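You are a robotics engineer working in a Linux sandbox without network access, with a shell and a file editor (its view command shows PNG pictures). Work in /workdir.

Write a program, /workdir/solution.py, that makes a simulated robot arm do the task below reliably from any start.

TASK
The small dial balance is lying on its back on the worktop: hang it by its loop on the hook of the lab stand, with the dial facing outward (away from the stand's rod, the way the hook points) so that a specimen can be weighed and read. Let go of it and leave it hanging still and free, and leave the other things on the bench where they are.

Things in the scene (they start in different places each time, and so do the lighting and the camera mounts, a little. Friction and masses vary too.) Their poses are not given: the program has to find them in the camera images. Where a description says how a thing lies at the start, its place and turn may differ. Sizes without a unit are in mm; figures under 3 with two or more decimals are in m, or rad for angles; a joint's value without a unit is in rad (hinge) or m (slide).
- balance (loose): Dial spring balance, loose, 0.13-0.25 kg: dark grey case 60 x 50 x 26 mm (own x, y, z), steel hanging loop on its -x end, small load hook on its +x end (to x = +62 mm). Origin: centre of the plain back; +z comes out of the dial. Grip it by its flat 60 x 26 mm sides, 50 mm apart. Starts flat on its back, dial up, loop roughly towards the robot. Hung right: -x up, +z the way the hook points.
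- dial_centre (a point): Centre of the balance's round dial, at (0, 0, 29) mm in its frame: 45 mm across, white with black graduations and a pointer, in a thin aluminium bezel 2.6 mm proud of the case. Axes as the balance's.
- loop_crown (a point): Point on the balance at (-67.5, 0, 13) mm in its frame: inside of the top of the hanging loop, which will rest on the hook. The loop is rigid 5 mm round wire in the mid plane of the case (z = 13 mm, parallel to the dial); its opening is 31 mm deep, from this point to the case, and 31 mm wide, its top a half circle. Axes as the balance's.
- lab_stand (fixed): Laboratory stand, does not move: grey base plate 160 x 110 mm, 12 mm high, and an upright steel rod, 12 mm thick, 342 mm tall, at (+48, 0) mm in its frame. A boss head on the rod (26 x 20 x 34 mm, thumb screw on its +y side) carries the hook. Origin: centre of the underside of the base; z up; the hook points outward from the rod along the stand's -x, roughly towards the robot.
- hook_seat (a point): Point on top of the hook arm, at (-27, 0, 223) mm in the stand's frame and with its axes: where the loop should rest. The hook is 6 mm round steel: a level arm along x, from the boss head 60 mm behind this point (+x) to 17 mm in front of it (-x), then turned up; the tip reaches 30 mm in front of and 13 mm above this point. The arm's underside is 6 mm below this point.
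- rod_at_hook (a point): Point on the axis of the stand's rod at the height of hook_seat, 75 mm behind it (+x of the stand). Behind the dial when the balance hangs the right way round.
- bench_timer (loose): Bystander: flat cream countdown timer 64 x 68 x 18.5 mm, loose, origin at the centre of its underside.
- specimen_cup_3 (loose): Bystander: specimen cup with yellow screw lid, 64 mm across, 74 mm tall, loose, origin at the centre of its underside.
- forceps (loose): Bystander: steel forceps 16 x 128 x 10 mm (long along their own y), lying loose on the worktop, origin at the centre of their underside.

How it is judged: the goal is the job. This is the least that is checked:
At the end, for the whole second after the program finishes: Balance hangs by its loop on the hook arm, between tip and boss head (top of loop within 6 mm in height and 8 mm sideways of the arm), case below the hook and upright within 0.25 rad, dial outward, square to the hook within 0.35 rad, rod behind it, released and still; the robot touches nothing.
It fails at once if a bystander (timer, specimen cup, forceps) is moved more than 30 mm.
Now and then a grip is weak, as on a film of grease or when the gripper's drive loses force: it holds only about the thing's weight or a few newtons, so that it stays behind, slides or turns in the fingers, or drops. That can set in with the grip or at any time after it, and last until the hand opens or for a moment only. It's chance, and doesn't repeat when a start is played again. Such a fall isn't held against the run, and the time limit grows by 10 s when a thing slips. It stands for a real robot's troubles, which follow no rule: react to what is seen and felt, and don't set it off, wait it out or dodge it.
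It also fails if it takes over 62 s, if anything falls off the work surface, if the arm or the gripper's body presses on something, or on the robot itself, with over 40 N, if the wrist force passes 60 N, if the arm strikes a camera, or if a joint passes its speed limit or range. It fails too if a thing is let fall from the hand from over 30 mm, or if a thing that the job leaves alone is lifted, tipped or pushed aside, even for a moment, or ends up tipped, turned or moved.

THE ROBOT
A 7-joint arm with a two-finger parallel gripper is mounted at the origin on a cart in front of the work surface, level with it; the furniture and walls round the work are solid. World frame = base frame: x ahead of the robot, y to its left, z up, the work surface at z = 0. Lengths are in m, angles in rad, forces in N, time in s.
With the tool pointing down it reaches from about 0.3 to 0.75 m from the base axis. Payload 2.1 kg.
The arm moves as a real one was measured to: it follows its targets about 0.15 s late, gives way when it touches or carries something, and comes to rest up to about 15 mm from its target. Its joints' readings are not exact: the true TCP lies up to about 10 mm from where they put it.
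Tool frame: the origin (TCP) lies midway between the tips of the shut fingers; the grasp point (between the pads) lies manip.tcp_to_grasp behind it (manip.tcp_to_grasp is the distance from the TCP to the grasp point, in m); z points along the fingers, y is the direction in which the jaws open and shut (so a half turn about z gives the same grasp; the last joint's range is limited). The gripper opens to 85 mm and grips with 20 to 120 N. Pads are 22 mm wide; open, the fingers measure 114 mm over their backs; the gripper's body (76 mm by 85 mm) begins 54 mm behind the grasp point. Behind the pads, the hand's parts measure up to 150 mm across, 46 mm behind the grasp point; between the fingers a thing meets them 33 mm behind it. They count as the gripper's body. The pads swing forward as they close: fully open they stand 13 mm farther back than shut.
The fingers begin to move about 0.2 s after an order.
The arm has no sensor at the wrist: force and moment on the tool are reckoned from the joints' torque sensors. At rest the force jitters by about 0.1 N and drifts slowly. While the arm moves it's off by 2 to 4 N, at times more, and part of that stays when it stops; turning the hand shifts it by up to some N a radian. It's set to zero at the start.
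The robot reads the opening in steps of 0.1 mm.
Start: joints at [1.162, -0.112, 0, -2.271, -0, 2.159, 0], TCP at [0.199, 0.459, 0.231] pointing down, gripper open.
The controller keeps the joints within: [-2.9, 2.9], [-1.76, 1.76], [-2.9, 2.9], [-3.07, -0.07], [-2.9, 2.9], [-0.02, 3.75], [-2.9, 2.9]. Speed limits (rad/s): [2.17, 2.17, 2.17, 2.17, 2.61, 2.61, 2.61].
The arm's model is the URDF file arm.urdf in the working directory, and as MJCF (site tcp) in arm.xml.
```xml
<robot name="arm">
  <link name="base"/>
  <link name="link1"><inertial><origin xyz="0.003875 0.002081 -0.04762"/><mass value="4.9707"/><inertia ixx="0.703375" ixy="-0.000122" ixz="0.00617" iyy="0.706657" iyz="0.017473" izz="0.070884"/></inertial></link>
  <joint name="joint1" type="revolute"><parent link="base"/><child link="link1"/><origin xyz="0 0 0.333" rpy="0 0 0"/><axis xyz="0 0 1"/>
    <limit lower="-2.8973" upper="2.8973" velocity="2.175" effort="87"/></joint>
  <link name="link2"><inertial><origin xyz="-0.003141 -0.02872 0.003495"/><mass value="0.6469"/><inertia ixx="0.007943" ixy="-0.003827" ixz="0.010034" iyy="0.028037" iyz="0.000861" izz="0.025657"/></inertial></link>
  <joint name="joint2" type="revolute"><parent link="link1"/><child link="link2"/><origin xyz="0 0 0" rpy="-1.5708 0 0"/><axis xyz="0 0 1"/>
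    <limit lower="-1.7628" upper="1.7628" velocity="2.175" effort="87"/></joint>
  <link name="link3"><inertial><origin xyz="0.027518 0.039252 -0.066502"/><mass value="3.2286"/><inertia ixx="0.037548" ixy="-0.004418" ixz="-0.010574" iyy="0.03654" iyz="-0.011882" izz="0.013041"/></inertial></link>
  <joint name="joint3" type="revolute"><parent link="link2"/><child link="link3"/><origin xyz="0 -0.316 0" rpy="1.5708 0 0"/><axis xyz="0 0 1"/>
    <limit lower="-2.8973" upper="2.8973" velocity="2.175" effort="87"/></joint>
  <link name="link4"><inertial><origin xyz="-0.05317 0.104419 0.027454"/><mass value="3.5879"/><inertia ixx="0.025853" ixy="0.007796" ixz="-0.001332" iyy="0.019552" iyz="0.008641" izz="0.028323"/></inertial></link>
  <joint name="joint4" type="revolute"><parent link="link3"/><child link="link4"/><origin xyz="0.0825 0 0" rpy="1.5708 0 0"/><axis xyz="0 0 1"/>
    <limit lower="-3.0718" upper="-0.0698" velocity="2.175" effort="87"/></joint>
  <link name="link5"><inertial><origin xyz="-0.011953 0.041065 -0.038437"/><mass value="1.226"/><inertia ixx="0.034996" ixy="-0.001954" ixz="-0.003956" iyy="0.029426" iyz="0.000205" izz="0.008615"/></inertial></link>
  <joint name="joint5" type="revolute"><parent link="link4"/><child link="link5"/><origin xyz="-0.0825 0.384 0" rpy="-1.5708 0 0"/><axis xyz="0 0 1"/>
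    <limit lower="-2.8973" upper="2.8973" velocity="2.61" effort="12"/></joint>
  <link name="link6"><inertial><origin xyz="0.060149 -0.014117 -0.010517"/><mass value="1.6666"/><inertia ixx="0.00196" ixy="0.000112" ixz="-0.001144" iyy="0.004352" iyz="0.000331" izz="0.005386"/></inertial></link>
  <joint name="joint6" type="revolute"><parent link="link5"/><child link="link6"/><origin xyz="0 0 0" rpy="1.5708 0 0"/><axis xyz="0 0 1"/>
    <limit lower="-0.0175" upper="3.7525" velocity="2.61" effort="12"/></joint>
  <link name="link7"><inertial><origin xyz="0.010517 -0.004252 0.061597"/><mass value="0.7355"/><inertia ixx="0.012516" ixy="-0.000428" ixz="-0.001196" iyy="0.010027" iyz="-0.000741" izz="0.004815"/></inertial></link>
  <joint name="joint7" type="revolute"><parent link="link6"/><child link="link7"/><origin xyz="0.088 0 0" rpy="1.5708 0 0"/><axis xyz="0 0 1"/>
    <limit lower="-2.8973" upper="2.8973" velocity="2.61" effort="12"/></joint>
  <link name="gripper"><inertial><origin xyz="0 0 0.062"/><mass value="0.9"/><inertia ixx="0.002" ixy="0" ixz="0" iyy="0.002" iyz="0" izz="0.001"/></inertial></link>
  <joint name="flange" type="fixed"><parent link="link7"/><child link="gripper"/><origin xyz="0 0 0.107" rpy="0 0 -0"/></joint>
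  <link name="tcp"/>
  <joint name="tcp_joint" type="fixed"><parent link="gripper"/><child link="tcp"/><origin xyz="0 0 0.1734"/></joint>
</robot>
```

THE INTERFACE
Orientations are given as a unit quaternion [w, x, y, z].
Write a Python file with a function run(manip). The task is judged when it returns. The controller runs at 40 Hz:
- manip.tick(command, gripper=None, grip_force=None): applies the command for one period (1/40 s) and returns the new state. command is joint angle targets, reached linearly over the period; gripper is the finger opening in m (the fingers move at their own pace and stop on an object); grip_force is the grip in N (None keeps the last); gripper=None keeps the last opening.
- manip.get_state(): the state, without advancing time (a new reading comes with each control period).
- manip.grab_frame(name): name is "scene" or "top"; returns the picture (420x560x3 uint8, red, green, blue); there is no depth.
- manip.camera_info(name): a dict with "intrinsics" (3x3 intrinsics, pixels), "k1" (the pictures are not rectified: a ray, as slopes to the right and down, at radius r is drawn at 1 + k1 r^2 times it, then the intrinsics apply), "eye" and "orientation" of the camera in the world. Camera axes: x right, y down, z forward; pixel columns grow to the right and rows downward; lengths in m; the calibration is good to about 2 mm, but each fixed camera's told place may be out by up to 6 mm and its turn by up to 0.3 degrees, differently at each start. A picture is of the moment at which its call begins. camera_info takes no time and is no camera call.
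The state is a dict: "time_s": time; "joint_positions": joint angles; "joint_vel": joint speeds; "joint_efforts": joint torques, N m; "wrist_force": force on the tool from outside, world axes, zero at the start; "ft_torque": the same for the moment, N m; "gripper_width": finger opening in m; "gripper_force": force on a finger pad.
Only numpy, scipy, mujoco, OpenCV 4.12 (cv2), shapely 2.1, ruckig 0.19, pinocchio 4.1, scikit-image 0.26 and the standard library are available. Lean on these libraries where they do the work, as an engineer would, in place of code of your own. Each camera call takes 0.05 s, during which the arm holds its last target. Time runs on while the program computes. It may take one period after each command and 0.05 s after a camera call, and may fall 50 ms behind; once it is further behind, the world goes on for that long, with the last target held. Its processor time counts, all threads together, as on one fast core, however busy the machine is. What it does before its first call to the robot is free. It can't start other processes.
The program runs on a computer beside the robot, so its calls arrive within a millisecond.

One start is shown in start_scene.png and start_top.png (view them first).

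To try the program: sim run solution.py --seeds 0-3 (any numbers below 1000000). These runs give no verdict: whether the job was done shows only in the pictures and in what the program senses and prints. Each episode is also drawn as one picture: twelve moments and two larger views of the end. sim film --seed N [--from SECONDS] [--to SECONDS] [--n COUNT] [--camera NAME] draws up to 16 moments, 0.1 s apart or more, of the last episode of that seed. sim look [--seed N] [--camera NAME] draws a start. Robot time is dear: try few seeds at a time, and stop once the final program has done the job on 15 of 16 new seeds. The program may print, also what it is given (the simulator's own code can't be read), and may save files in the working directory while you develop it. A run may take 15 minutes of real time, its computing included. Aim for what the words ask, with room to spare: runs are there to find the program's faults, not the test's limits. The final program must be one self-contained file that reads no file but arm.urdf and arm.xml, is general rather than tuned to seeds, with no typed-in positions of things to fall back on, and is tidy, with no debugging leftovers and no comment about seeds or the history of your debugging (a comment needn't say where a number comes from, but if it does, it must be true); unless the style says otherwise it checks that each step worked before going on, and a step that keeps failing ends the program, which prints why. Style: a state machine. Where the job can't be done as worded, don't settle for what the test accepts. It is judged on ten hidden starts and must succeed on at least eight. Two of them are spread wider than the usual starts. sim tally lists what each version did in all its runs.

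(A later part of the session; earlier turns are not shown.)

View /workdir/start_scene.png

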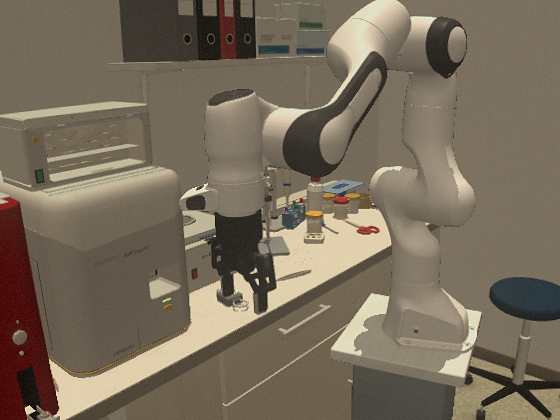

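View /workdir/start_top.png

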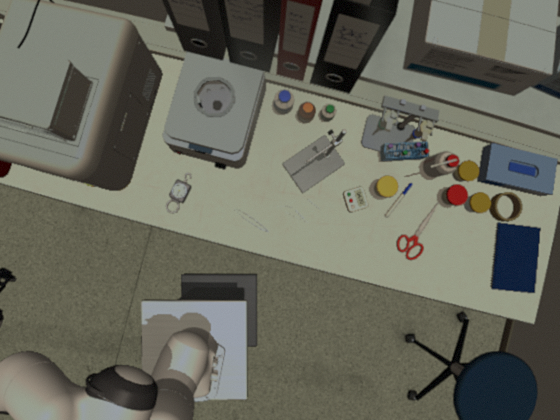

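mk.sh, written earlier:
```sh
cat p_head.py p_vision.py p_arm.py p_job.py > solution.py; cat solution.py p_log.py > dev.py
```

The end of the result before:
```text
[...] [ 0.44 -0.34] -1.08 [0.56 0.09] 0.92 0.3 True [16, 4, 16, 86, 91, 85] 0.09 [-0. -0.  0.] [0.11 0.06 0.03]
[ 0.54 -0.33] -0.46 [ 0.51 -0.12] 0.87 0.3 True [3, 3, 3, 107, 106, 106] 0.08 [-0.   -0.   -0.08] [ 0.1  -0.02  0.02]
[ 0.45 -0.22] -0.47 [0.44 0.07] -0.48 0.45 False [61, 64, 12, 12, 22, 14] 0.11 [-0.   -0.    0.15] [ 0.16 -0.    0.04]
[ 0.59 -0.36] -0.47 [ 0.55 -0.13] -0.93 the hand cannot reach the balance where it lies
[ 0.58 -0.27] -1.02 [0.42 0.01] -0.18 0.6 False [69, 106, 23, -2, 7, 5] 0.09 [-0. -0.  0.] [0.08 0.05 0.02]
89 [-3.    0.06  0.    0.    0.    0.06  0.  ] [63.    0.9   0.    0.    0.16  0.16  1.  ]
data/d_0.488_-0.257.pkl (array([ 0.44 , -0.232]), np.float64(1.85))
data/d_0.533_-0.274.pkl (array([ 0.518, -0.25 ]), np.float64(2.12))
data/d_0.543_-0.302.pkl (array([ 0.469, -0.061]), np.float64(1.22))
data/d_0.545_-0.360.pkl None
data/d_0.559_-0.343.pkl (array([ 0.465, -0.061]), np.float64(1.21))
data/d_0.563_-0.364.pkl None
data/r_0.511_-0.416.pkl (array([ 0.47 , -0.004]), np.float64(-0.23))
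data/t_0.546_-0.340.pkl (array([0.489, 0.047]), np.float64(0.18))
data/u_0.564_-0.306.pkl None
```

```bash
cd /workdir; cat solution.py | sed -n '1,70p'; sed -n '/^# -* motion/,$p' solution.py; awk 'length>120' solution.py
```

```text
"""Hang the dial balance by its loop on the lab stand's hook, dial outward.

The top camera finds the balance and the stand. The hand takes the balance by its sides, leaning a
little towards the loop, and rolls it upright in front of the hook. There the camera measures the
hand's true place, and a light touch of the loop under the hook arm measures its true height. The
loop is then threaded, lowered until the hook carries it, and let go. Job is the state machine.
"""
from collections import Counter, deque
from itertools import product

import cv2
import mujoco
import numpy as np
import ruckig
from scipy.ndimage import gaussian_filter1d
from scipy.optimize import least_squares
from scipy.spatial.transform import Rotation

cv2.setNumThreads(1)

PERIOD = 1 / 40
TIME_LIMIT = 62.0
SLIP_ALLOWANCE = 10.0
IMAGE_SIZE = np.array([560, 420])
UP = np.array([0.0, 0.0, 1.0])

# The balance, in its own frame.
MID_Z = 0.013
LOOP_CENTRE = np.array([-0.052, 0, MID_Z])
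LOOP_RADIUS = 0.018          # to the middle of the wire
WIRE_RADIUS = 0.0025

# The stand, in its own frame.
PLATE = np.array([0.160, 0.110, 0.012])
SEAT = np.array([-0.027, 0, 0.223])
HOOK_THICKNESS = 0.006

# Places of the loop's centre along the hook (x) and in height (z), from the seat.
STANDOFF_X = -0.070          # where the hand waits and is measured
CLEAR_X = -0.062             # in front of the hook's tip
REST_X = 0.004
TIP_Z = 0.007                # the tip passes through the opening
ARM_Z = 0.0                  # the arm passes through the opening
HUNG_Z = -0.0155             # the loop's crown rests on the arm
RECLINE = 0.3                # until threaded: the camera sees the dial, and a fall tends to end dial up

# Keep-out boxes for the two bench machines, measured in the pictures: near right corner, size.
BENCH_YAW = -0.25
MACHINES = [((0.478, 0.205), (0.45, 0.45, 0.42)), ((0.555, -0.147), (0.30, 0.235, 0.14))]

# The hand.
OPEN = 0.085
GRIP_FORCE = 70.0
WEAK_FORCE = 45.0
LEAN = 0.35                  # of the hand towards the loop; keeps the wrist in range at the hook
PAD_RISE = 0.0125            # from touching the ground open to closing with the pads just clear of it
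# Half of the black hand's outline while it holds the balance, (y, z) in the tool frame, mm.
HAND_OUTLINE = np.array([(0, -73), (17, -73), (26, -43), (32, -40), (32, -11), (36.5, -11), (36.5, -45),
                         (54.5, -49), (65.5, -105), (62, -111), (56, -102), (46, -62), (39.5, -59),
                         (33, -65), (28, -84), (42, -106), (36, -120), (36, -135), (0, -135)])
# Balls that cover the hand and the last link, (x, y, z, radius) in the tool frame.
HAND_BALLS = np.array([(0, y, -0.02, 0.015) for y in (-0.045, 0.045)]
                      + [(0, y, z, 0.02) for y in (-0.053, 0.053) for z in (-0.065, -0.1)]
                      + [(0, 0, z, 0.043) for z in (-0.11, -0.15)] + [(0.045, 0.045, -0.2, 0.03)]
                      + [(0, 0, z, 0.05) for z in (-0.2, -0.24, -0.28, -0.32)])

# The arm.
JOINT_MARGIN = 0.05
JOINT_SPEED = 1.6
LAG_TICKS = 7
# ------------------------------------------------------------------ motion

def span(error):
    """One length for a shift and a turn."""
    return max(np.linalg.norm(error[:3]), 0.1 * np.linalg.norm(error[3:]))


def way_out(tcp):
    """Direction in which a hand leaves the worktop: straight up, or backwards if it leans far."""
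    return UP if tcp[2, 2] < -0.9 else -tcp[:3, 2]


class Kinematics:
    """Forward and inverse kinematics of the TCP."""

    def __init__(self):
        self.model = mujoco.MjModel.from_xml_path("arm.xml")
        self.data = mujoco.MjData(self.model)
        self.low, self.high = self.model.jnt_range.T + [[JOINT_MARGIN], [-JOINT_MARGIN]]

    def tcp(self, q):
        self.data.qpos[:] = q
        mujoco.mj_kinematics(self.model, self.data)
        T = np.eye(4)
        T[:3, :3] = self.data.site_xmat[0].reshape(3, 3)
        T[:3, 3] = self.data.site_xpos[0]
        return T

    def error(self, q, target):
        """Shift and turn, in world axes, from the TCP at q to the target."""
        T = self.tcp(q)
        return np.r_[target[:3, 3] - T[:3, 3], cv2.Rodrigues(target[:3, :3] @ T[:3, :3].T)[0].ravel()]

    def nearest(self, target, anchor, turn_weight=0.04):
        """Joints near the anchor that reach the target; near a limit or singularity the turn gives way."""
        weights = np.repeat([1, turn_weight], 3)
        jacobian = np.zeros((6, 7))
        q = anchor
        for _ in range(4):
            error = self.error(q, target) * weights
            mujoco.mj_comPos(self.model, self.data)
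            mujoco.mj_jacSite(self.model, self.data, jacobian[:3], jacobian[3:], 0)
            J = jacobian * weights[:, None]
            outside = q - np.clip(q, self.low, self.high)
            step = np.linalg.solve(J.T @ J + np.diag(1e-4 + (outside != 0)),
                                   J.T @ error + 1e-4 * (anchor - q) - outside)
            q = q + step
            if np.abs(step).max() < 1e-4:
                break
        return np.clip(q, self.low, self.high)

    def line(self, q, target):
        """Joint path that takes the TCP straight from its pose at q to the target."""
        start, error = self.tcp(q), self.error(q, target)
        path = [q]
        for s in np.linspace(0, 1, 3 + int(span(error) / 0.006))[1:]:
            T = pose(start[:3, 3] + s * error[:3], s * error[3:]) @ pose(-start[:3, 3]) @ start
            path.append(self.nearest(T, path[-1]))
        return path

    def curve(self, q0, q1, via):
        """Joint path between two postures on which the TCP bows towards a point."""
        p0, p1 = self.tcp(q0)[:3, 3], self.tcp(q1)[:3, 3]
        path = []
        for s in np.linspace(0, 1, 40):
            point = (1 - s) ** 2 * p0 + 2 * s * (1 - s) * via + s ** 2 * p1
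            path.append(self.nearest(pose(point), q0 + s * (q1 - q0), turn_weight=0))
        return path

    def posture(self, target, starts, yaw_weight):
        """The most comfortable joints for the target, trading yaw against the joints' limits."""
        weights = np.array([100, 100, 100, 30, 30, yaw_weight])

        def cost(q):
            crowding = np.maximum(0.12 - np.minimum(q - self.low, self.high - q), 0)
            return np.r_[self.error(q, target) * weights, 20 * crowding ** 2, 0.15 * q[2], 0.05 * q[4]]
        fits = [least_squares(cost, np.clip(q, self.low + 0.01, self.high - 0.01),
                              bounds=(self.low, self.high), max_nfev=40) for q in starts]
        return min(fits, key=lambda fit: fit.cost).x


class Workcell:
    """Gaps between the arm and the stand, the bench machines and the arm's own column."""

    def __init__(self, kinematics, stand):
        self.kin = kinematics
        self.steel = apply(stand, np.r_[np.linspace((0.048, 0, 0.02), (0.048, 0, 0.342), 17),
                                        np.linspace((-0.057, 0, 0.23), (0.048, 0, 0.22), 7)])
        self.boxes = [(inverse(pose((*corner, 0), BENCH_YAW * UP)), size) for corner, size in MACHINES]

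    def gap(self, centres, radii):
        distances = [np.linalg.norm(centres[:, None] - self.steel, axis=-1).min(axis=1) - 0.006,
                     np.linalg.norm(centres - np.outer(np.minimum(centres[:, 2], 0.4), UP), axis=1) - 0.085]
        for to_box, size in self.boxes:
            local = apply(to_box, centres)
            distances.append(np.linalg.norm(local - np.clip(local, 0, size), axis=1))
        return (np.array(distances) - radii).min()

    def hand_gap(self, tcp):
        """Least gap of the hand while it comes down to a pose."""
        centres = apply(tcp, HAND_BALLS[:, :3])
        return min(self.gap(centres + d * way_out(tcp), HAND_BALLS[:, 3]) for d in (0, 0.03, 0.06))

    def arm_gap(self, q, holding=False):
        tcp = self.kin.tcp(q)
        wrist, forearm = self.kin.data.body("link6").xpos, self.kin.data.body("link5").xmat.reshape(3, 3)
        centres = np.r_[apply(tcp, HAND_BALLS[:, :3]), [wrist, wrist + 0.075 * forearm[:, 1], tcp[:3, 3]]]
        return self.gap(centres, np.r_[HAND_BALLS[:, 3], 0.06, 0.05, 0.065 if holding else 0.01])

    def route(self, q0, q1, holding):
        """The curve between two postures that keeps best clear; a load stays low over the bench."""
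        middle = (self.kin.tcp(q0)[:3, 3] + self.kin.tcp(q1)[:3, 3])[:2]
        radii, height = ((0.46, 0.42, 0.38), 0.16) if holding else ((0.34, 0.28, 0.4, 0.22), 0.22)
        paths = [self.kin.curve(q0, q1, np.r_[r * middle / np.linalg.norm(middle), height]) for r in radii]
        return min(paths, key=lambda path: sum(max(0.05 - self.arm_gap(q, holding), 0) ** 2 for q in path[::2]))


class Dropped(Exception):
    """The fingers have closed on nothing."""


class Knocked(Exception):
    """The hand has met something where it should move freely."""


class Arm:
    """Follows joint paths with an outer loop against friction, and watches grip and force."""

    def __init__(self, manip, kinematics):
        self.manip, self.kin = manip, kinematics
        self.state = manip.get_state()
        self.goal = np.array(self.state["joint_positions"])
        self.past_goals = deque([self.goal] * (LAG_TICKS + 1), LAG_TICKS + 1)
        self.wrenches = deque([np.zeros(6)], 8)
        self.trim = np.zeros(7)
        self.opening = OPEN
        self.holding = False
        self.grip_weakened = False    # at any moment since the fingers closed

    def tcp(self):
        return self.kin.tcp(self.state["joint_positions"])

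    def wrench(self, ticks=8):
        """Force and moment on the tool, averaged over the last ticks."""
        return np.mean(list(self.wrenches)[-ticks:], axis=0)

    def tick(self, goal, trimming=True):
        error = self.past_goals[0] - self.state["joint_positions"]
        self.past_goals.append(goal)
        self.goal = goal
        if trimming:
            self.trim = np.clip(self.trim + 0.08 * error, -0.045, 0.045)
        slack = JOINT_MARGIN - 0.01
        command = np.clip(goal + self.trim + 0.4 * error, self.kin.low - slack, self.kin.high + slack)
        self.state = self.manip.tick(command, self.opening, GRIP_FORCE)
        self.wrenches.append(np.r_[self.state["wrist_force"], self.state["ft_torque"]])
        if self.holding:
            self.grip_weakened |= self.state["gripper_force"] < WEAK_FORCE
            if self.state["gripper_width"] < 0.015:
                self.holding = False
                raise Dropped

    def wait(self, seconds, trimming=True):
        for _ in range(round(seconds / PERIOD)):
            self.tick(self.goal, trimming)

    def halt(self):
        """Make the place where the arm is now its goal."""
        self.goal = np.array(self.state["joint_positions"])
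        self.past_goals.extend([self.goal] * (LAG_TICKS + 1))

    def follow(self, path, speed, until=None):
        """Move along a joint path; halt and return True if until(change of wrench) comes true."""
        path = np.array(path)
        clock = np.cumsum([0] + [max(span(self.kin.error(a, self.kin.tcp(b))) / speed,
                                     np.abs(b - a).max() / JOINT_SPEED, 1e-6)
                                 for a, b in zip(path[:-1], path[1:])])
        request, profile = ruckig.InputParameter(1), ruckig.Trajectory(1)
        request.current_position, request.target_position = [0], [clock[-1]]
        pickup = np.clip(0.35 / speed, 2.5, 6)
        request.max_velocity, request.max_acceleration, request.max_jerk = [1], [pickup], [6 * pickup]
        ruckig.Ruckig(1).calculate(request, profile)
        before = self.wrench()
        for t in np.arange(PERIOD, profile.duration + LAG_TICKS * PERIOD, PERIOD):
            along = profile.at_time(min(t, profile.duration))[0][0]
            self.tick(np.array([np.interp(along, clock, joint) for joint in path.T]))
            change = self.wrench(2) - before
            if until and until(change):
                self.halt()
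                return True
            if np.linalg.norm(self.wrench(2)[:3]) > max(KNOCK_FORCE, np.linalg.norm(before[:3]) + 5):
                self.halt()
                raise Knocked
        return False

    def move(self, targets, speed, until=None):
        """Straight moves of the TCP through the target poses."""
        path = [self.goal]
        for target in targets:
            path += self.kin.line(path[-1], target)[1:]
        return self.follow(path, speed, until)

    def shift(self, vector, speed, until=None):
        return self.move([pose(vector) @ self.kin.tcp(self.goal)], speed, until)

    def fingers(self, opening):
        self.holding = self.grip_weakened = False
        self.opening = opening
        self.wait(0.6, trimming=False)


# --------------------------------------------------------------------- job

def hand_over(lean, height):
    """TCP over the origin, jaws along y, leaning towards -x, the pads' overlap centred."""
    return pose((0.012 * np.tan(lean), 0, height), (0, -lean, 0)) @ pose(rotvec=(np.pi, 0, 0))


HANGING_GRIP = hand_over(LEAN, 0.003)    # the TCP in the balance's frame
PARKED = np.array([-1.0, -0.5, 0, -2.65, 0, 2.15, 0])    # joints; the top camera sees the whole bench


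def pressed_up(change):
    return change[2] > TOUCH_FORCE


def blocked(change):
    return np.linalg.norm(change[:3]) > 8 or np.linalg.norm(change[3:]) > 1.4


class Failed(Exception):
    """The job cannot go on."""


class Job:
    """Each state is a method that checks its own result and returns the next state.

    survey -> grasp -> carry -> align -> feel -> thread -> seat -> release -> verify
    A miss at the hook leads back to align. A lost, weak or awkward grip leads, through lay_down
    if the balance is still held, to park, look and a new grasp.
    """

    MAX_VISITS = 5

    def __init__(self, manip, kinematics):
        self.manip, self.kin = manip, kinematics
        self.arm = Arm(manip, kinematics)
        self.camera = Camera(manip.camera_info("top"))
        self.deadline = TIME_LIMIT
        self.stand = self.workcell = None
        self.empty = None            # the top view without the balance
        self.first_place = None      # where the balance lay at the start
        self.lying = None            # the balance's pose on the worktop
        self.grip = None             # the TCP in the balance's frame
        self.hang_turn = None        # the balance's attitude on the hook
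        self.correction = np.zeros(3)    # from the loop's true place to where the joints put it
        self.rest_x = REST_X         # where along the hook the loop was set down
        self.at_stand = False

    def run(self):
        visits = Counter()
        state = self.survey
        while state:
            visits[state] += 1
            if visits[state] > self.MAX_VISITS:
                raise Failed(f"step '{state.__name__}' keeps failing")
            print(f"{self.arm.state['time_s']:5.1f} s  {state.__name__}")
            try:
                state = state()
            except Dropped:
                print("the balance slipped out of the fingers")
                self.deadline = TIME_LIMIT + SLIP_ALLOWANCE
                state = self.park
            except Knocked:
                raise Failed(f"the hand met an obstacle in step '{state.__name__}'") from None

    # Helpers

    def picture(self):
        return grey(self.manip.grab_frame("top"))

    def at_hook(self, x, z, recline=RECLINE):
        """TCP pose that puts the loop's centre x along the hook and z above the seat."""
        centre = apply(self.stand, SEAT + (x, 0, z)) + self.correction
        return pose(centre) @ self.hang_turn @ pitched(-recline, LOOP_CENTRE) @ self.grip

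    def loop_place(self):
        """Where the loop's centre is now, from the seat in the stand's axes."""
        centre = apply(self.arm.tcp() @ inverse(self.grip), LOOP_CENTRE) - self.correction
        return apply(inverse(self.stand), centre) - SEAT

    def lift_moment(self, change):
        """Moment from an upward push on the held balance; it is less noisy than the force."""
        return -change[3:] @ self.stand[:3, 1]

    def weakened(self, _change=None):
        return self.arm.grip_weakened

    def travel(self, q, speed, until=None):
        return self.arm.follow(self.workcell.route(self.arm.goal, q, self.arm.holding), speed, until)

    def posture_over(self, target, least_gap):
        """Joints for a hand that points down at the target, or None if it does not fit there."""
        if self.workcell.hand_gap(target) < least_gap:
            return None
        bearing = heading(target[:3, 3])
        roll = np.angle(np.exp(1j * (bearing - heading(np.cross(UP, target[:3, 1])))))
        starts = np.array([(bearing, 0.2, 0, -2.4, bend, 2.7, roll - bend) for bend in (0, -1, 1)])
        q = self.kin.posture(target, starts, yaw_weight=30)
        way_up = self.kin.line(q, pose(0.06 * way_out(target)) @ target)
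        fits = min(self.workcell.arm_gap(step) for step in way_up[::4]) > least_gap - 0.01
        return q if fits and span(self.kin.error(q, target)) < 0.003 else None

    def choose_grip(self):
        """(grip, joints): the grip for hanging if it fits, else one to lay the balance elsewhere."""
        q = self.posture_over(self.lying @ HANGING_GRIP, 0.012)
        if q is not None:
            return HANGING_GRIP, q
        grips = [pose((-0.015 * lean, 0, 0)) @ hand_over(lean, 0.007) @ pose(rotvec=spin * UP)
                 for lean in np.linspace(-0.9, 0.9, 13) for spin in (0, np.pi)]

        def merit(grip):
            tcp = self.lying @ grip
            facing = np.cos(heading(tcp[:3, 0]) - heading(tcp[:3, 3]))
            return min(self.workcell.hand_gap(tcp), 0.025) - 0.04 * tcp[2, 2] + 0.002 * facing
        for grip in sorted(grips, key=merit, reverse=True):
            q = self.posture_over(self.lying @ grip, -0.004)
            if q is not None:
                return grip, q
        raise Failed("the hand cannot reach the balance where it lies")

    def choose_laying(self):
        """Joints that put the balance on bare worktop, turned so that the hanging grip fits."""
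        def merit(spot):
            gaps = [self.workcell.gap(apply(spot @ grip, HAND_BALLS[:, :3]), HAND_BALLS[:, 3])
                    for grip in (self.grip, HANGING_GRIP)]
            ends = self.workcell.gap(apply(spot, [(-0.072, 0, MID_Z), (0.062, 0, MID_Z)]), 0)
            return min(*gaps, ends, 0.05) - 0.004 * abs(heading(spot[:3, 0]))
        spots = [pose(point, yaw * UP) for point in bare_spots(self.camera, self.empty, self.first_place)
                 for yaw in np.arange(-6, 6) * np.pi / 6]
        for spot in sorted(spots, key=merit, reverse=True)[:30]:
            q = self.posture_over(spot @ self.grip, 0.012)
            if q is not None and self.posture_over(spot @ HANGING_GRIP, 0.02) is not None:
                return q
        raise Failed("there is no room to lay the balance down")

    def come_down(self, q, stop_short):
        """Travel to above a posture and go down to just short of it; True if the hand touched."""
        target = self.kin.tcp(q)
        near = self.kin.line(q, pose(stop_short * way_out(target)) @ target)[-1]
        descent = self.kin.line(near, pose(0.06 * way_out(target)) @ target)[::-1]
        self.travel(descent[0], 0.33)
        self.arm.wait(0.15)
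        return self.arm.follow(descent, 0.07, lambda change: np.linalg.norm(change[:3]) > 2 * TOUCH_FORCE)

    def leave_stand(self):
        """Draw the hand straight back from the hook."""
        if self.at_stand:
            self.at_stand = False
            distance = max(self.loop_place()[0] - STANDOFF_X, 0.01)
            self.arm.shift(distance * self.hang_turn[:3, 2], 0.07)

    # States

    def survey(self):
        """Find the stand and the balance from the start posture."""
        image = self.picture()
        self.stand, balance = find_stand(self.camera, image), find_balance(self.camera, image)
        if self.stand is None or balance is None:
            print("the stand is not in sight" if self.stand is None else "the balance is not in sight")
            return self.survey
        self.workcell = Workcell(self.kin, self.stand)
        self.lying, self.empty = balance
        self.first_place = self.lying[:3, 3]
        return self.grasp

    def look(self):
        """Find the balance again after it was let go or lost."""
        self.lying = find_balance_again(self.camera, self.picture(), self.empty)
        if self.lying is None:
            print("no balance lying dial up is in sight; one on its dial or side cannot be turned over")
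            return self.look
        if np.all(np.abs(apply(inverse(self.stand), self.lying[:3, 3])[:2]) < PLATE[:2] / 2):
            self.lying = pose(PLATE[2] * UP) @ self.lying
        return self.grasp

    def grasp(self):
        """Take the balance and lift it; for the hanging grip the fingers first feel the worktop."""
        self.grip, q = self.choose_grip()
        to_hang = self.grip is HANGING_GRIP
        self.arm.opening = OPEN
        touched = self.come_down(q, 0.008 if to_hang else 0)
        if touched and self.arm.tcp()[2, 3] > self.kin.tcp(q)[2, 3] + 0.014:
            print("the fingers landed on something")
            return self.park
        if to_hang and not touched and not self.arm.shift(-0.04 * UP, 0.024, pressed_up):
            print("the fingers did not find the worktop")
            return self.park
        if to_hang or touched:
            self.arm.shift(PAD_RISE * UP, 0.03)
        self.arm.wait(0.2)
        self.arm.fingers(0.0)
        width, force = self.arm.state["gripper_width"], self.arm.state["gripper_force"]
        if abs(width - 0.05) > 0.005 or force < WEAK_FORCE:
            print(f"poor grip: {1000 * width:.0f} mm, {force:.0f} N")
            return self.park
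        self.arm.holding = True
        ground = self.arm.tcp()
        if self.arm.shift(0.06 * way_out(ground), 0.1, self.weakened):
            print("the grip has gone weak")
            self.arm.move([ground], 0.06, pressed_up)
            return self.park
        return self.carry if to_hang else self.lay_down

    def lay_down(self):
        """Put the balance on its back, for a new grip."""
        self.leave_stand()
        if not self.come_down(self.choose_laying(), 0.015) and not self.arm.shift(-0.05 * UP, 0.025, pressed_up):
            raise Failed("the balance did not reach the worktop")
        laid = self.arm.tcp() @ inverse(self.grip)
        sure = self.grip is not HANGING_GRIP and not self.weakened()
        self.arm.shift(0.002 * UP, 0.03)
        self.arm.fingers(self.arm.state["gripper_width"] + 0.025)
        self.arm.shift(-0.055 * self.arm.tcp()[:3, 2], 0.09)
        if not sure:
            return self.park
        self.lying = pose((*laid[:2, 3], 0), heading(laid[:3, 0]) * UP)
        return self.grasp

    def park(self):
        """Open the hand and take it out of the camera's way."""
        self.arm.fingers(OPEN)
        self.leave_stand()
        if self.arm.tcp()[2, 3] < 0.045:
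            self.arm.shift(0.06 * way_out(self.arm.tcp()), 0.15)
        self.travel(PARKED, 0.45)
        return self.look

    def carry(self):
        """Roll the balance loop up on the way to the front of the hook."""
        self.correction = np.zeros(3)
        self.hang_turn = pose(rotvec=heading(self.stand[:3, 0]) * UP) @ UPRIGHT
        hung, bearing = self.at_hook(REST_X, HUNG_Z, 0), heading(self.stand[:3, 3])
        starts = np.array([(bearing, 0.2, 0, -2.5, flip, 2.3, 0) for flip in (-2.5, 2.5)])
        q = self.kin.posture(hung, starts, yaw_weight=3)
        error = self.kin.error(q, hung)
        if np.abs(error[:3]).max() > 0.003 or np.linalg.norm(error[3:]) > 0.2:
            raise Failed("the hook is out of the arm's reach")
        self.hang_turn = pose(rotvec=-error[3:]) @ self.hang_turn
        if self.travel(self.kin.line(q, self.at_hook(STANDOFF_X, 0))[-1], 0.3, self.weakened):
            print("the grip has gone weak")
            self.arm.wait(0.4)
            return self.lay_down
        self.at_stand = True
        return self.align

    def align(self):
        """Measure by camera how far the hand is from where the joints put it."""
        self.arm.wait(0.35)
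        if self.weakened():
            print("the grip has gone weak")
            return self.lay_down
        tcp, image = self.arm.tcp(), self.picture()
        shift = find_hand(self.camera, image, tcp)
        if shift is None:
            print("the hand is not in sight")
            return self.align
        self.correction[:2] = -shift[:2]
        return self.feel

    def feel(self):
        """Measure the loop's height by touching the hook arm's underside with its top."""
        for recline in RECLINE + np.array([0, 0.15, 0.3]):    # more recline lifts the hand over a machine
            touch_z = -HOOK_THICKNESS - WIRE_RADIUS - LOOP_RADIUS * np.cos(recline)
            way = [self.at_hook(x, touch_z - 0.009, recline) for x in (CLEAR_X + 0.008, 0)]
            if self.workcell.hand_gap(way[0]) > 0.012:
                break
        if self.arm.move(way, 0.06, blocked):
            print("no way in under the hook")
            self.correction[2] -= 0.012
            self.arm.move([self.at_hook(CLEAR_X, touch_z, recline)], 0.06)
            return self.feel
        self.arm.wait(0.25)
        touched = self.arm.shift(0.034 * UP, 0.02,
                                 lambda change: self.lift_moment(change) < -TOUCH_MOMENT or self.weakened())
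        if not touched or self.weakened():
            print("the grip has gone weak" if self.weakened() else "the balance has moved in the fingers")
            self.arm.shift(-0.008 * UP, 0.05)
            return self.lay_down
        self.correction[2] += self.loop_place()[2] - touch_z
        way = [(-0.004, touch_z - 0.007), (CLEAR_X + 0.02, touch_z - 0.004), (CLEAR_X, touch_z + 0.004)]
        self.arm.move([self.at_hook(x, z, recline) for x, z in way] + [self.at_hook(CLEAR_X, TIP_Z)], 0.06)
        return self.thread

    def thread(self):
        """Pass the loop over the hook's tip."""
        self.arm.wait(0.3)
        way = [self.at_hook(-0.03, TIP_Z), self.at_hook(-0.012, ARM_Z), self.at_hook(-0.004, ARM_Z)]
        if self.arm.move(way, 0.032, blocked):
            print("the loop caught on the hook")
            self.arm.move([self.at_hook(STANDOFF_X, TIP_Z)], 0.04)
            return self.align
        return self.seat

    def seat(self):
        """Bring the balance upright and lower it until the hook carries it."""
        for x in (REST_X, REST_X + 0.02):
            self.rest_x = x
            self.arm.move([self.at_hook(x, ARM_Z - 0.003, 0)], 0.035)
            self.arm.wait(0.3)
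            before = self.arm.wrench()
            stopped = self.arm.move([self.at_hook(x, HUNG_Z - 0.012, 0)], 0.014,
                                    lambda change: self.lift_moment(change) > TOUCH_MOMENT + 0.1)
            # In a weak grip the balance slides up instead, and little more than its weight comes off.
            if not stopped and self.lift_moment(self.arm.wrench() - before) < 0.35:
                print("the loop is not on the hook")
                self.arm.move([self.at_hook(STANDOFF_X, HUNG_Z - 0.012, 0), self.at_hook(STANDOFF_X, 0)], 0.05)
                return self.align
            if self.loop_place()[2] < HUNG_Z + 0.004:
                break
            print("the loop rests high, perhaps on the hook's tip")
        return self.release

    def release(self):
        self.arm.halt()
        self.arm.fingers(0.08)
        if self.arm.state["gripper_width"] < 0.07:
            print("the fingers did not open")
            return self.release
        self.leave_stand()
        return self.verify

    def verify(self):
        """Check by camera that the balance is on the hook, and watch until it is still."""
        self.arm.wait(0.2)
        hung = self.stand @ pose(SEAT + (self.rest_x, 0, HUNG_Z)) @ UPRIGHT
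        top_end = apply(hung, plane_grid([-0.03], np.linspace(-0.024, 0.024, 17), 0)
                        + np.linspace(0, 0.026, 9)[:, None, None] * UP)
        if self.camera.sample(change_map(self.picture(), self.empty), top_end).mean() < 0.25:
            print("the balance is not on the hook")
            return self.park
        window = self.camera.window(apply(hung, CASE), 3)
        views = deque(maxlen=8)
        while self.arm.state["time_s"] < self.deadline - 1.8:
            views.append(crop(self.picture(), window))
            if len(views) == views.maxlen and np.ptp(views, axis=0).max() < 14:
                print("the balance hangs still on the hook")
                return None
            self.arm.wait(0.125, trimming=False)
        raise Failed("the balance is on the hook, but time ran out before it was seen to be still")


def run(manip):
    try:
        Job(manip, Kinematics()).run()
    except Failed as reason:
        print("giving up:", reason)
```

```bash
cd /workdir; python3 - <<'E'
s=open('p_head.py').read()
s=s.replace("until threaded: the camera sees the dial, and a fall tends to end dial up","backward tilt until threaded; a fall then tends to end dial up")
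s=s.replace("WEAK_FORCE = 45.0\n","WEAK_FORCE = 45.0\nCASE_WIDTH = 0.05\n")
open('p_head.py','w').write(s)
s=open('p_arm.py').read()
s=s.replace('''            self.grip_weakened |= self.state["gripper_force"] < WEAK_FORCE
''','''            self.grip_weakened |= not self.grip_is_firm()
''').replace('''    def tick(self''','''    def grip_is_firm(self):
        return self.state["gripper_force"] > WEAK_FORCE and abs(self.state["gripper_width"] - CASE_WIDTH) < 0.005

    def tick(self''')
open('p_arm.py','w').write(s)
s=open('p_job.py').read()
s=s.replace('''        width, force = self.arm.state["gripper_width"], self.arm.state["gripper_force"]
        if abs(width - 0.05) > 0.005 or force < WEAK_FORCE:
            print(f"poor grip: {1000 * width:.0f} mm, {force:.0f} N")''','''        if not self.arm.grip_is_firm():
            print("the fingers have no firm hold of the case")''')
s=s.replace('''        if self.arm.move(way, 0.032, blocked):
            print("the loop caught on the hook")''','''        if self.arm.move(way, 0.032, lambda change: blocked(change)
                         or (self.weakened() and self.loop_place()[0] < -0.03)):
            print("the grip has gone weak" if self.weakened() else "the loop caught on the hook")''')
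s=s.replace('''            # In a weak grip the balance slides up instead, and little more than its weight comes off.
            if not stopped and self.lift_moment(self.arm.wrench() - before) < 0.35:''','''            if self.weakened():    # only since the loop passed the tip: the balance has slid onto the hook
                break
            if not stopped and self.lift_moment(self.arm.wrench() - before) < 0.35:''')
open('p_job.py','w').write(s)
E
sh mk.sh; cat > ends.py <<'E'
import cv2,sys,glob,os,numpy as np
L=[]
for s in sys.argv[1:]:
    f=max(glob.glob(f'pics/film_*_{s}.png'),key=os.path.getmtime); a=cv2.imread(f)[675+125:675+275,250:430]
    a=cv2.resize(cv2.convertScaleAbs(a,alpha=1.15),None,fx=2.6,fy=2.6,interpolation=cv2.INTER_CUBIC); cv2.putText(a,s,(5,20),0,.7,(0,0,255),2); L.append(a)
while len(L)%4:L.append(L[0]*0)
cv2.imwrite('a.png',np.vstack([np.hstack(L[i:i+4]) for i in range(0,len(L),4)]))
E
cat > brief.py <<'E'
import sys,re
for l in sys.stdin:
    l=l.rstrip()
    if 'drawn' in l or 'printed' in l: continue
    m=re.match(r'\s+([\d.]+) s  (\w+)$',l)
    print(f'{m[2]}@{m[1]}' if m else ('\n'+l if l.startswith('seed') else '['+l.strip().split('): ')[-1]+']'),end=' ')
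E
sim run solution.py --seeds 100-107 | python3 brief.py; python3 ends.py $(seq 100 107)
```

View /workdir/a.png

```text

seed 100: ran (28.93 s, 1.26 s of it while the program computed) [{'wrist_N': 14.13, 'joint_speed': 0.62}] survey@0.0 grasp@0.0 carry@9.2 align@11.8 feel@12.1 thread@18.2 seat@20.9 release@23.9 verify@26.1 [the balance hangs still on the hook] 
seed 101: ran (27.8 s, 1.23 s of it while the program computed) [{'wrist_N': 11.69, 'joint_speed': 0.62}] survey@0.0 grasp@0.0 carry@9.1 align@11.0 feel@11.3 thread@16.9 seat@19.6 release@22.8 verify@25.0 [the balance hangs still on the hook] 
seed 102: ran (28.21 s, 1.08 s of it while the program computed) [{'wrist_N': 12.53, 'joint_speed': 0.62}] survey@0.0 grasp@0.0 carry@9.0 align@11.7 feel@12.1 thread@17.4 seat@20.0 release@23.2 verify@25.4 [the balance hangs still on the hook] 
seed 103: ran (30.49 s, 1.09 s of it while the program computed) [{'wrist_N': 14.01, 'joint_speed': 0.63}] survey@0.0 grasp@0.0 carry@9.4 align@12.4 feel@12.8 thread@18.1 seat@20.8 release@23.7 verify@25.9 [the balance hangs still on the hook] 
seed 104: ran (28.9 s, 1.1 s of it while the program computed) [{'wrist_N': 10.66, 'joint_speed': 0.64}] survey@0.0 grasp@0.0 carry@9.2 align@11.3 feel@11.7 thread@17.8 seat@20.5 release@23.5 verify@25.7 [the balance hangs still on the hook] 
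seed 105: ran (28.72 s, 1.04 s of it while the program computed) [{'wrist_N': 14.84, 'joint_speed': 0.63}] survey@0.0 grasp@0.0 carry@9.2 align@12.0 feel@12.4 thread@17.8 seat@20.5 release@23.7 verify@25.9 [the balance hangs still on the hook] 
seed 106: ran (16.57 s, 2.12 s of it while the program computed) [{'wrist_N': 8.26, 'joint_speed': 0.66}] survey@0.0 [the stand is not in sight] survey@0.0 grasp@0.0 carry@10.3 align@13.3 [the hand is not in sight] align@13.6 [the hand is not in sight] align@14.0 [the hand is not in sight] align@14.4 [the hand is not in sight] align@14.8 [the hand is not in sight] [giving up: step 'align' keeps failing] 
seed 107: ran (40.6 s, 1.65 s of it while the program computed) [{'wrist_N': 14.55, 'joint_speed': 0.71}] survey@0.0 grasp@0.0 [the grip has gone weak] park@8.9 look@12.3 grasp@12.3 carry@20.1 align@23.1 feel@23.4 thread@29.2 seat@31.9 release@35.0 verify@37.2 [the balance hangs still on the hook] [8 run]
```

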